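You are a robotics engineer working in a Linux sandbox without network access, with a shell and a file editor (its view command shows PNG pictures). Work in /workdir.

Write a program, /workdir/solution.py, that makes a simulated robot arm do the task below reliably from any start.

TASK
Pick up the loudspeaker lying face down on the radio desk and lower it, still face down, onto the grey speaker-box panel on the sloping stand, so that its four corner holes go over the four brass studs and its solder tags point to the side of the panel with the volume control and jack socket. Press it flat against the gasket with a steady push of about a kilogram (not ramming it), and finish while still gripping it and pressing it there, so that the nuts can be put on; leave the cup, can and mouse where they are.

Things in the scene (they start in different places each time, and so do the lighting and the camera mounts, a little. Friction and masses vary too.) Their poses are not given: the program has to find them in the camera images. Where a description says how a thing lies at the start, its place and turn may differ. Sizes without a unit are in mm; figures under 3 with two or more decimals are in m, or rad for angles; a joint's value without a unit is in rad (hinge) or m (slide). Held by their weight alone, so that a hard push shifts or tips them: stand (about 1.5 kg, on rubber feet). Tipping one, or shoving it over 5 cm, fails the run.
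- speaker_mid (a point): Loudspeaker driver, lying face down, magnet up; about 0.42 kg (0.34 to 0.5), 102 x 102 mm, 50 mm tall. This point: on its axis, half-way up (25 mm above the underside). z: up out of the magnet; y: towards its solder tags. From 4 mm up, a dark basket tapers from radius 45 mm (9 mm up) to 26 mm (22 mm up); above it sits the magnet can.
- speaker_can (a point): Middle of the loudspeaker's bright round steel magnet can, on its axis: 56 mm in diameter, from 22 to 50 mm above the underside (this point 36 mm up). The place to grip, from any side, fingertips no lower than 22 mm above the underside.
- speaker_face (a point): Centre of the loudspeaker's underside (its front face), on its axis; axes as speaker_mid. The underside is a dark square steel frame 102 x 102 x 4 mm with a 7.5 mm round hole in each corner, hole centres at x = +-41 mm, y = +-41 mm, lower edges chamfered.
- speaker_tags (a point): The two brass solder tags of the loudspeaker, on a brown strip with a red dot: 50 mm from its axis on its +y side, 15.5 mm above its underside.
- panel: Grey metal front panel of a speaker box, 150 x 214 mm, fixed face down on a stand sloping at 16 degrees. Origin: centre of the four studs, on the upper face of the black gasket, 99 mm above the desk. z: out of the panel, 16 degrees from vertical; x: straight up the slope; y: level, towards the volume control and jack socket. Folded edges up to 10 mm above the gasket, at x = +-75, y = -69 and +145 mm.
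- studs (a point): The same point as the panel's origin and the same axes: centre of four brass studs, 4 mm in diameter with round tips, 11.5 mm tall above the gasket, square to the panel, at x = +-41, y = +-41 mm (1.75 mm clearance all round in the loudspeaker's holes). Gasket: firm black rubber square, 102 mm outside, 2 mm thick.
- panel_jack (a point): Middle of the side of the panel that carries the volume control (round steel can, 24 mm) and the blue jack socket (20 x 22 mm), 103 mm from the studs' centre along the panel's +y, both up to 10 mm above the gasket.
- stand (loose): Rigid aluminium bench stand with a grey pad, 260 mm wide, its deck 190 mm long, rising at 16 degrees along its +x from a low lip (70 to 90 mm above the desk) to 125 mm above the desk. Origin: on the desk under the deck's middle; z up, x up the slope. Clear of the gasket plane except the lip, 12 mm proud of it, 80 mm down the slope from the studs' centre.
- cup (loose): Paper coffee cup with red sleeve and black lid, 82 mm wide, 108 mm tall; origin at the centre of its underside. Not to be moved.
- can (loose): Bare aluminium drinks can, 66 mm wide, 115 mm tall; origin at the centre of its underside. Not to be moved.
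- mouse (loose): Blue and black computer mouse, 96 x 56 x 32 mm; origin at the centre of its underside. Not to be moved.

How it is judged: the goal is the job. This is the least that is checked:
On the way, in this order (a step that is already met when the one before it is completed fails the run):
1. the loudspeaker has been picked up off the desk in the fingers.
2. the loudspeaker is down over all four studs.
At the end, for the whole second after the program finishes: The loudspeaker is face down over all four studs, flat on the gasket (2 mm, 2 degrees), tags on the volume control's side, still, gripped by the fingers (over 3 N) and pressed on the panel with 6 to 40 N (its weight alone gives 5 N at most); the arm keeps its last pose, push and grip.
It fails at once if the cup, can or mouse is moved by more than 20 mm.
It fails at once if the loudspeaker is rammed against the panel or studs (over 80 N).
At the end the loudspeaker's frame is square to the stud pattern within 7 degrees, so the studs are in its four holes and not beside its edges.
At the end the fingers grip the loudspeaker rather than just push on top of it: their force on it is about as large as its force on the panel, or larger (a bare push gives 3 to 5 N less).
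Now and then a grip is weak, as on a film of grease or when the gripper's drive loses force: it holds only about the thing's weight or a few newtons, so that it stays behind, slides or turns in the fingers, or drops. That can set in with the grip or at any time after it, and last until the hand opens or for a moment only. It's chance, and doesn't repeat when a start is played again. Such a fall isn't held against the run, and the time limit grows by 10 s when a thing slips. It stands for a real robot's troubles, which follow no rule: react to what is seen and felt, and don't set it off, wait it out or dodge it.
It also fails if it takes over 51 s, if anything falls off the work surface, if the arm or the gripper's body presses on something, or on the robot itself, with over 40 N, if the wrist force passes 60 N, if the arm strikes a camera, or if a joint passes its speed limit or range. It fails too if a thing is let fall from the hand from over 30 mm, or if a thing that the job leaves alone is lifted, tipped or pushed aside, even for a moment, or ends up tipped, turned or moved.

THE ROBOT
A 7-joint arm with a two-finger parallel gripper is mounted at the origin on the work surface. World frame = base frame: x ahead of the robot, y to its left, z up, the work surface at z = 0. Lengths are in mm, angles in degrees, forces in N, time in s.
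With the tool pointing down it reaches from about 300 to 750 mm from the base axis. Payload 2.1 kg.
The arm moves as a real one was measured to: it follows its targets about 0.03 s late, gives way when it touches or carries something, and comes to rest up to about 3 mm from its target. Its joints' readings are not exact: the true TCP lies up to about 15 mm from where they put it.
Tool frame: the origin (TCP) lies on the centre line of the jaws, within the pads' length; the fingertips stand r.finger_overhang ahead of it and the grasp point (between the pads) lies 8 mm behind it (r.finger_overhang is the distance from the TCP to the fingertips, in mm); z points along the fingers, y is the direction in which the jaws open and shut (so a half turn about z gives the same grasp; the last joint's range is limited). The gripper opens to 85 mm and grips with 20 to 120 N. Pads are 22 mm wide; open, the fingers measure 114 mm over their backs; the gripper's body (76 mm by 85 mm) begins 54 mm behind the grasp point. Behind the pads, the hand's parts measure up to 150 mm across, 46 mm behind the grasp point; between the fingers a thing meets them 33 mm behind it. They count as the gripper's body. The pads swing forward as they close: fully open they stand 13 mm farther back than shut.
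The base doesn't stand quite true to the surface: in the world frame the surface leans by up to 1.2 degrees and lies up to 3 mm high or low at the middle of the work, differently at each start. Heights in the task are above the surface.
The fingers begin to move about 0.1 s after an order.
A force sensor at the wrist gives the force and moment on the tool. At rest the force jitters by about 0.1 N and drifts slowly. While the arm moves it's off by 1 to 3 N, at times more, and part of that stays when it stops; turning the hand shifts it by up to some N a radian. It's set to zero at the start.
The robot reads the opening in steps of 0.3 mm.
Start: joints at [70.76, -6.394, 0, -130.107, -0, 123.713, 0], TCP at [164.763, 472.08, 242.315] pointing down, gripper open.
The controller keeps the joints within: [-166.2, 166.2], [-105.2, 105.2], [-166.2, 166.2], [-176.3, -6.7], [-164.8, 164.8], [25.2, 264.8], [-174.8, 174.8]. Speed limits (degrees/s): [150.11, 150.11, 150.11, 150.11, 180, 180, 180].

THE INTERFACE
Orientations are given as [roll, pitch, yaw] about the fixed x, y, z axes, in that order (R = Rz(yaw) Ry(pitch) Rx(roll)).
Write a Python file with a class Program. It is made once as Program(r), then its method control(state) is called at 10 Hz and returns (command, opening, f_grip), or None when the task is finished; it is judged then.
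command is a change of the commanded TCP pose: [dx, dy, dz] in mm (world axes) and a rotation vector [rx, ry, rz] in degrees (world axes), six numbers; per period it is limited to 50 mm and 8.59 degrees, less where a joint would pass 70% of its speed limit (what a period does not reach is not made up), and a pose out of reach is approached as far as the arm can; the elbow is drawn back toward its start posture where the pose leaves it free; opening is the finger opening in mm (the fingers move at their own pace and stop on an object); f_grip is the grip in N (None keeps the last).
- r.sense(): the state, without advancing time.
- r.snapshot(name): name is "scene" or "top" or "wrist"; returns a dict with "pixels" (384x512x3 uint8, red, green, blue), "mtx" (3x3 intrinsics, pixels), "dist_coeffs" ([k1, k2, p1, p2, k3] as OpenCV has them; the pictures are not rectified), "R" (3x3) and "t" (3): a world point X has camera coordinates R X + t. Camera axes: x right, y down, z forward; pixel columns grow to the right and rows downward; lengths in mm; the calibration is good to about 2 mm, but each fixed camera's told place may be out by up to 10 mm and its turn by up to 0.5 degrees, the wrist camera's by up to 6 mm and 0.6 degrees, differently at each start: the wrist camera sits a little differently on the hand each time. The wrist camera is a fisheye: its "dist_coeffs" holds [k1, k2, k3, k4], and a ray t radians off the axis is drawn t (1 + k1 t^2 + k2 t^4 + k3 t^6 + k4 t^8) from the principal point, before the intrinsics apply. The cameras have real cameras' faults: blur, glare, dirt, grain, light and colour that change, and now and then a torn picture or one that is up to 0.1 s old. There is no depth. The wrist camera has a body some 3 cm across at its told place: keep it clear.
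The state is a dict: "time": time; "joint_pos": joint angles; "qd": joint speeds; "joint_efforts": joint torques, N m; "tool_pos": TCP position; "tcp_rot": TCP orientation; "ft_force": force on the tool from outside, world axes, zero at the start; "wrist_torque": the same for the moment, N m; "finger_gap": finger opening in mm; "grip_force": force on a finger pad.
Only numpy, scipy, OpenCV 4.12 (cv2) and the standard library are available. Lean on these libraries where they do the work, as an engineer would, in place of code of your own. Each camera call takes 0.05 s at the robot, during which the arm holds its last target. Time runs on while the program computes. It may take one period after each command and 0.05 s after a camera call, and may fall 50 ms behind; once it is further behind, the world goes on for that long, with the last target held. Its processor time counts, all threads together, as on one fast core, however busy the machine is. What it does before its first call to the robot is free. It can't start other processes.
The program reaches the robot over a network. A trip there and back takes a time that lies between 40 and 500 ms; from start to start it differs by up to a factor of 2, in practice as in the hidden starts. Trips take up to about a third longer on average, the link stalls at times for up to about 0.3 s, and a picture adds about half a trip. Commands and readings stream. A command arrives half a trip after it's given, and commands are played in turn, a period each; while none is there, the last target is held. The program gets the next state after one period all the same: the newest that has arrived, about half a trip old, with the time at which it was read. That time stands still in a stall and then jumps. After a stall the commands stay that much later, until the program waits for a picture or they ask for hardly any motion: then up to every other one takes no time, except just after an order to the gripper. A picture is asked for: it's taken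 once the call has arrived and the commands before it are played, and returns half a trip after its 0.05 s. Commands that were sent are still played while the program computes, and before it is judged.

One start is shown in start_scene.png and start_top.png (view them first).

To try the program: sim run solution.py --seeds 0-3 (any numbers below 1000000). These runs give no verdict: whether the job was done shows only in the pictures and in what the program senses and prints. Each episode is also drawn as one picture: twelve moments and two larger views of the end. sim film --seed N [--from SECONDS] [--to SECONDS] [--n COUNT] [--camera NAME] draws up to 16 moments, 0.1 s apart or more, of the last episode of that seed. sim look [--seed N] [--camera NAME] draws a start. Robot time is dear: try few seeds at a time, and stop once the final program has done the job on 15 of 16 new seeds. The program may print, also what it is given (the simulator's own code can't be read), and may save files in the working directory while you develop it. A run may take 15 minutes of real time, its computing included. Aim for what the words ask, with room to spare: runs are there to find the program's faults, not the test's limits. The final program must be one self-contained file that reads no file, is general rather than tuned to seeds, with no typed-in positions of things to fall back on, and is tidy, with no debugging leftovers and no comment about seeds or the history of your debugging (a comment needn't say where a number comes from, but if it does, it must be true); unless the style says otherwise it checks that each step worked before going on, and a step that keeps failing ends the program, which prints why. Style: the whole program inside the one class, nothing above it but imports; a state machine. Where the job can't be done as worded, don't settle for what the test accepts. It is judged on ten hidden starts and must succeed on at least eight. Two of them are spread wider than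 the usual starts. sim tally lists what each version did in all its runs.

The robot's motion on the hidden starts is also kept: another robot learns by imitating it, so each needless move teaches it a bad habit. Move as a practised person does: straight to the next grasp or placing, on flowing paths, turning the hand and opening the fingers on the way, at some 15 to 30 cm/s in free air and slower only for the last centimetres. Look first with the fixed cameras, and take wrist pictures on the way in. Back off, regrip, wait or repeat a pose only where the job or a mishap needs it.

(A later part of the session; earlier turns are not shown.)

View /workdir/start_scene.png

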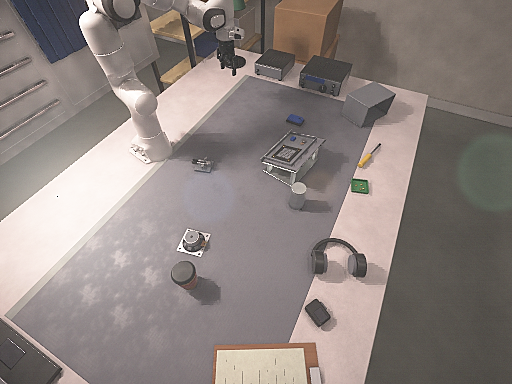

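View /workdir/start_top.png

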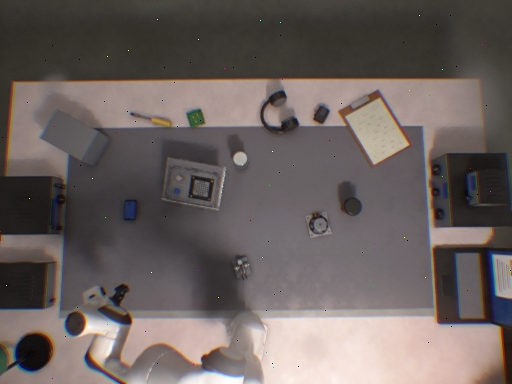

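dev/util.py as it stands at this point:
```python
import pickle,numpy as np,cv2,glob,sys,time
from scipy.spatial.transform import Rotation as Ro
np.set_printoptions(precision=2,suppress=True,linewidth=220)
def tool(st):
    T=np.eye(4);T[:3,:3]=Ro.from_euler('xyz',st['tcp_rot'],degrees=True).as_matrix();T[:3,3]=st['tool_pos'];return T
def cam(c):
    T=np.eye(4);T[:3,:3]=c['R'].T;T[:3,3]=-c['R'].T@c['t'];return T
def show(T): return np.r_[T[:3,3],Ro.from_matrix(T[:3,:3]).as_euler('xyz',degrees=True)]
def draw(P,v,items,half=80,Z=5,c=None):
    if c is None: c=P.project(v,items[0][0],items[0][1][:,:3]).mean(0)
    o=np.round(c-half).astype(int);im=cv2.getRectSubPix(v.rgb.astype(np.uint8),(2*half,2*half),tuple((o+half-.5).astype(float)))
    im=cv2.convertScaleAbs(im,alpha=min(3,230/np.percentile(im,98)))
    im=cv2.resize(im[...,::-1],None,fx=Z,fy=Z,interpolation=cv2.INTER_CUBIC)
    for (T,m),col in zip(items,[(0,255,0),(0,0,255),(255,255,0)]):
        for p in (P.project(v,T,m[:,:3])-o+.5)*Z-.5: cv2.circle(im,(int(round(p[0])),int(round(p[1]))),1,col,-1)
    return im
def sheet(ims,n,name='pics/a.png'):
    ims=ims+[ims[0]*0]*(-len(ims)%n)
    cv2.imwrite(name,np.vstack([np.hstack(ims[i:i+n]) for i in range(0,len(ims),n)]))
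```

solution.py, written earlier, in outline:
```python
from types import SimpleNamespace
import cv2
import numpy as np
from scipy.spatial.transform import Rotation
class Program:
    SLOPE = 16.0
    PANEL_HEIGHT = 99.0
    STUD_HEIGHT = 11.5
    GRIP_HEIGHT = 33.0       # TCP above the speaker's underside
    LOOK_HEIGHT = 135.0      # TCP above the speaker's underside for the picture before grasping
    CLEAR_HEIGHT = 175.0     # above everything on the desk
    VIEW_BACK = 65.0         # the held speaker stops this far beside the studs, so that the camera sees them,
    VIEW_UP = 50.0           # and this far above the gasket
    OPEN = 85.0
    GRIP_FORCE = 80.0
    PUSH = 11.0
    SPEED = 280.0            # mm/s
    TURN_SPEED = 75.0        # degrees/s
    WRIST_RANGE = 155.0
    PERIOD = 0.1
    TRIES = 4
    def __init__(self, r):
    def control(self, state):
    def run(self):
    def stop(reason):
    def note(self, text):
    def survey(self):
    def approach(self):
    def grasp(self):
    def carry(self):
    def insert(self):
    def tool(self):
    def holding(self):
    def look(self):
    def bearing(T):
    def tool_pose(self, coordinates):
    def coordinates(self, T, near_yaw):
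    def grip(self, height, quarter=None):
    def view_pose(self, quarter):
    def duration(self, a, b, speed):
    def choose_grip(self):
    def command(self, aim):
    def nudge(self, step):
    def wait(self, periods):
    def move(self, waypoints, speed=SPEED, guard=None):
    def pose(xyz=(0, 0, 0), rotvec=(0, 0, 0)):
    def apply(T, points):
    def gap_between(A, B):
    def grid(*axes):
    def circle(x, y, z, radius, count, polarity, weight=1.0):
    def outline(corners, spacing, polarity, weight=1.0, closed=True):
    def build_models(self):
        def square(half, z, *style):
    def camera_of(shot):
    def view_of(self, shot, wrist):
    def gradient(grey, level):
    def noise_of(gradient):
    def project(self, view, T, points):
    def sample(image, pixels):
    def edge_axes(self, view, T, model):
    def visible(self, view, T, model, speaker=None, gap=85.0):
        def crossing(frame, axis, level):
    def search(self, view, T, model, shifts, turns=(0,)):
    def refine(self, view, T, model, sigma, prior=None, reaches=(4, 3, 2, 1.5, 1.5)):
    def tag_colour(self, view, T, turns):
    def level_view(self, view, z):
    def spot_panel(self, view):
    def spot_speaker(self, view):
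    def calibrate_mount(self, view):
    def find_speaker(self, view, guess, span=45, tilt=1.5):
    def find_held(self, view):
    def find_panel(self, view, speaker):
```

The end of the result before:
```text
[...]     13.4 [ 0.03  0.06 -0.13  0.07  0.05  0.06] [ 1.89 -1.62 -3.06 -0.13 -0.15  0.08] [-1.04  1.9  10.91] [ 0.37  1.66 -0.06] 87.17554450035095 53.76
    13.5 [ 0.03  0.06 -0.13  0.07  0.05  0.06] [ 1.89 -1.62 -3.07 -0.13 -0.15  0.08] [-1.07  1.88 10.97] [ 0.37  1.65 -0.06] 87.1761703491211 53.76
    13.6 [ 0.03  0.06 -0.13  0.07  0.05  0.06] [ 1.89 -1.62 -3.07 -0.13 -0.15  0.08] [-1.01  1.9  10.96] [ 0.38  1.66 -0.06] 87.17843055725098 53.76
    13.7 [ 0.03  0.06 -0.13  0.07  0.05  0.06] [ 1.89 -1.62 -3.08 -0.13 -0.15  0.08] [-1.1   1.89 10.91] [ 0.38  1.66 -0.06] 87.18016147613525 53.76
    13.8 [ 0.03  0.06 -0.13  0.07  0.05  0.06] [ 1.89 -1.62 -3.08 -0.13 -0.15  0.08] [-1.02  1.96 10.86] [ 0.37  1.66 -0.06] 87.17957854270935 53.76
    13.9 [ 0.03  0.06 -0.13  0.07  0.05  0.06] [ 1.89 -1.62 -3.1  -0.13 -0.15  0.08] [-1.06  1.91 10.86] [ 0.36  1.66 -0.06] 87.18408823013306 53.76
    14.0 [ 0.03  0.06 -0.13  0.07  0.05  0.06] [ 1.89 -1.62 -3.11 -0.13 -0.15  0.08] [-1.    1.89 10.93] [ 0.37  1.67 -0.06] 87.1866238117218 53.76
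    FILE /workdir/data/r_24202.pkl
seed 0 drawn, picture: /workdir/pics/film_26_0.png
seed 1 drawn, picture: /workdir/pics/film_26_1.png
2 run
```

```bash
cd /workdir; cat > dev/v.py <<'E'
from util import *
sys.path.insert(0,'.')
from solution import Program
P=Program(None);ims=[]
for s in sys.argv[1:]:
    log,pics,panel,held=pickle.load(open(f'data/run{s}.pkl','rb'))
    W=[p for p in pics if p[0]=='wrist'][2:]
    for n,c,st,d in W:
        P.__dict__.update(d);v=P.view_of(c,True);h,q=P.find_held(v);S=v.tool@h
        print(s,'%.1f'%st['time'],show(h),round(q,2),P.gap_between(panel,S))
        ims.append(draw(P,v,[(S,P.visible(v,S,P.speaker_model,S,56)),(panel,P.visible(v,panel,P.panel_model,S,56))],110,3,np.array([278,215])))
sheet(ims,3)
E
python3 dev/v.py 0 1
```

View /workdir/pics/a.png

View /workdir/pics/film_26_1.png

```text
0 8.4 [  0.08  -0.21  33.59 179.85   0.25  -0.01] 0.78 [70.25  0.13 40.7  -1.05  1.9  -1.52]
0 9.8 [  0.07  -0.07  33.38 179.71   0.35   0.15] 0.69 [-0.28 -2.34 19.73 -0.18 -0.15 -0.19]
0 14.5 [ -1.08  -0.15  33.51 179.8   -1.32   0.12] 0.74 [-0.38  0.11  0.73 -0.03  1.41 -0.08]
1 8.1 [   0.17   -0.05   33.25 -179.04    0.1    89.99] 0.83 [ 4.9  70.22 43.87  0.11  0.51 -3.52]
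1 9.6 [   0.23   -0.12   33.68 -179.33    0.13   89.96] 0.77 [ 0.03  1.25 17.89 -0.27 -0.07  0.08]
1 14.3 [  -0.03   -0.21   33.73 -179.75    0.04   89.92] 0.84 [-0.14 -0.15 -0.61 -0.64  0.12  0.13]
```

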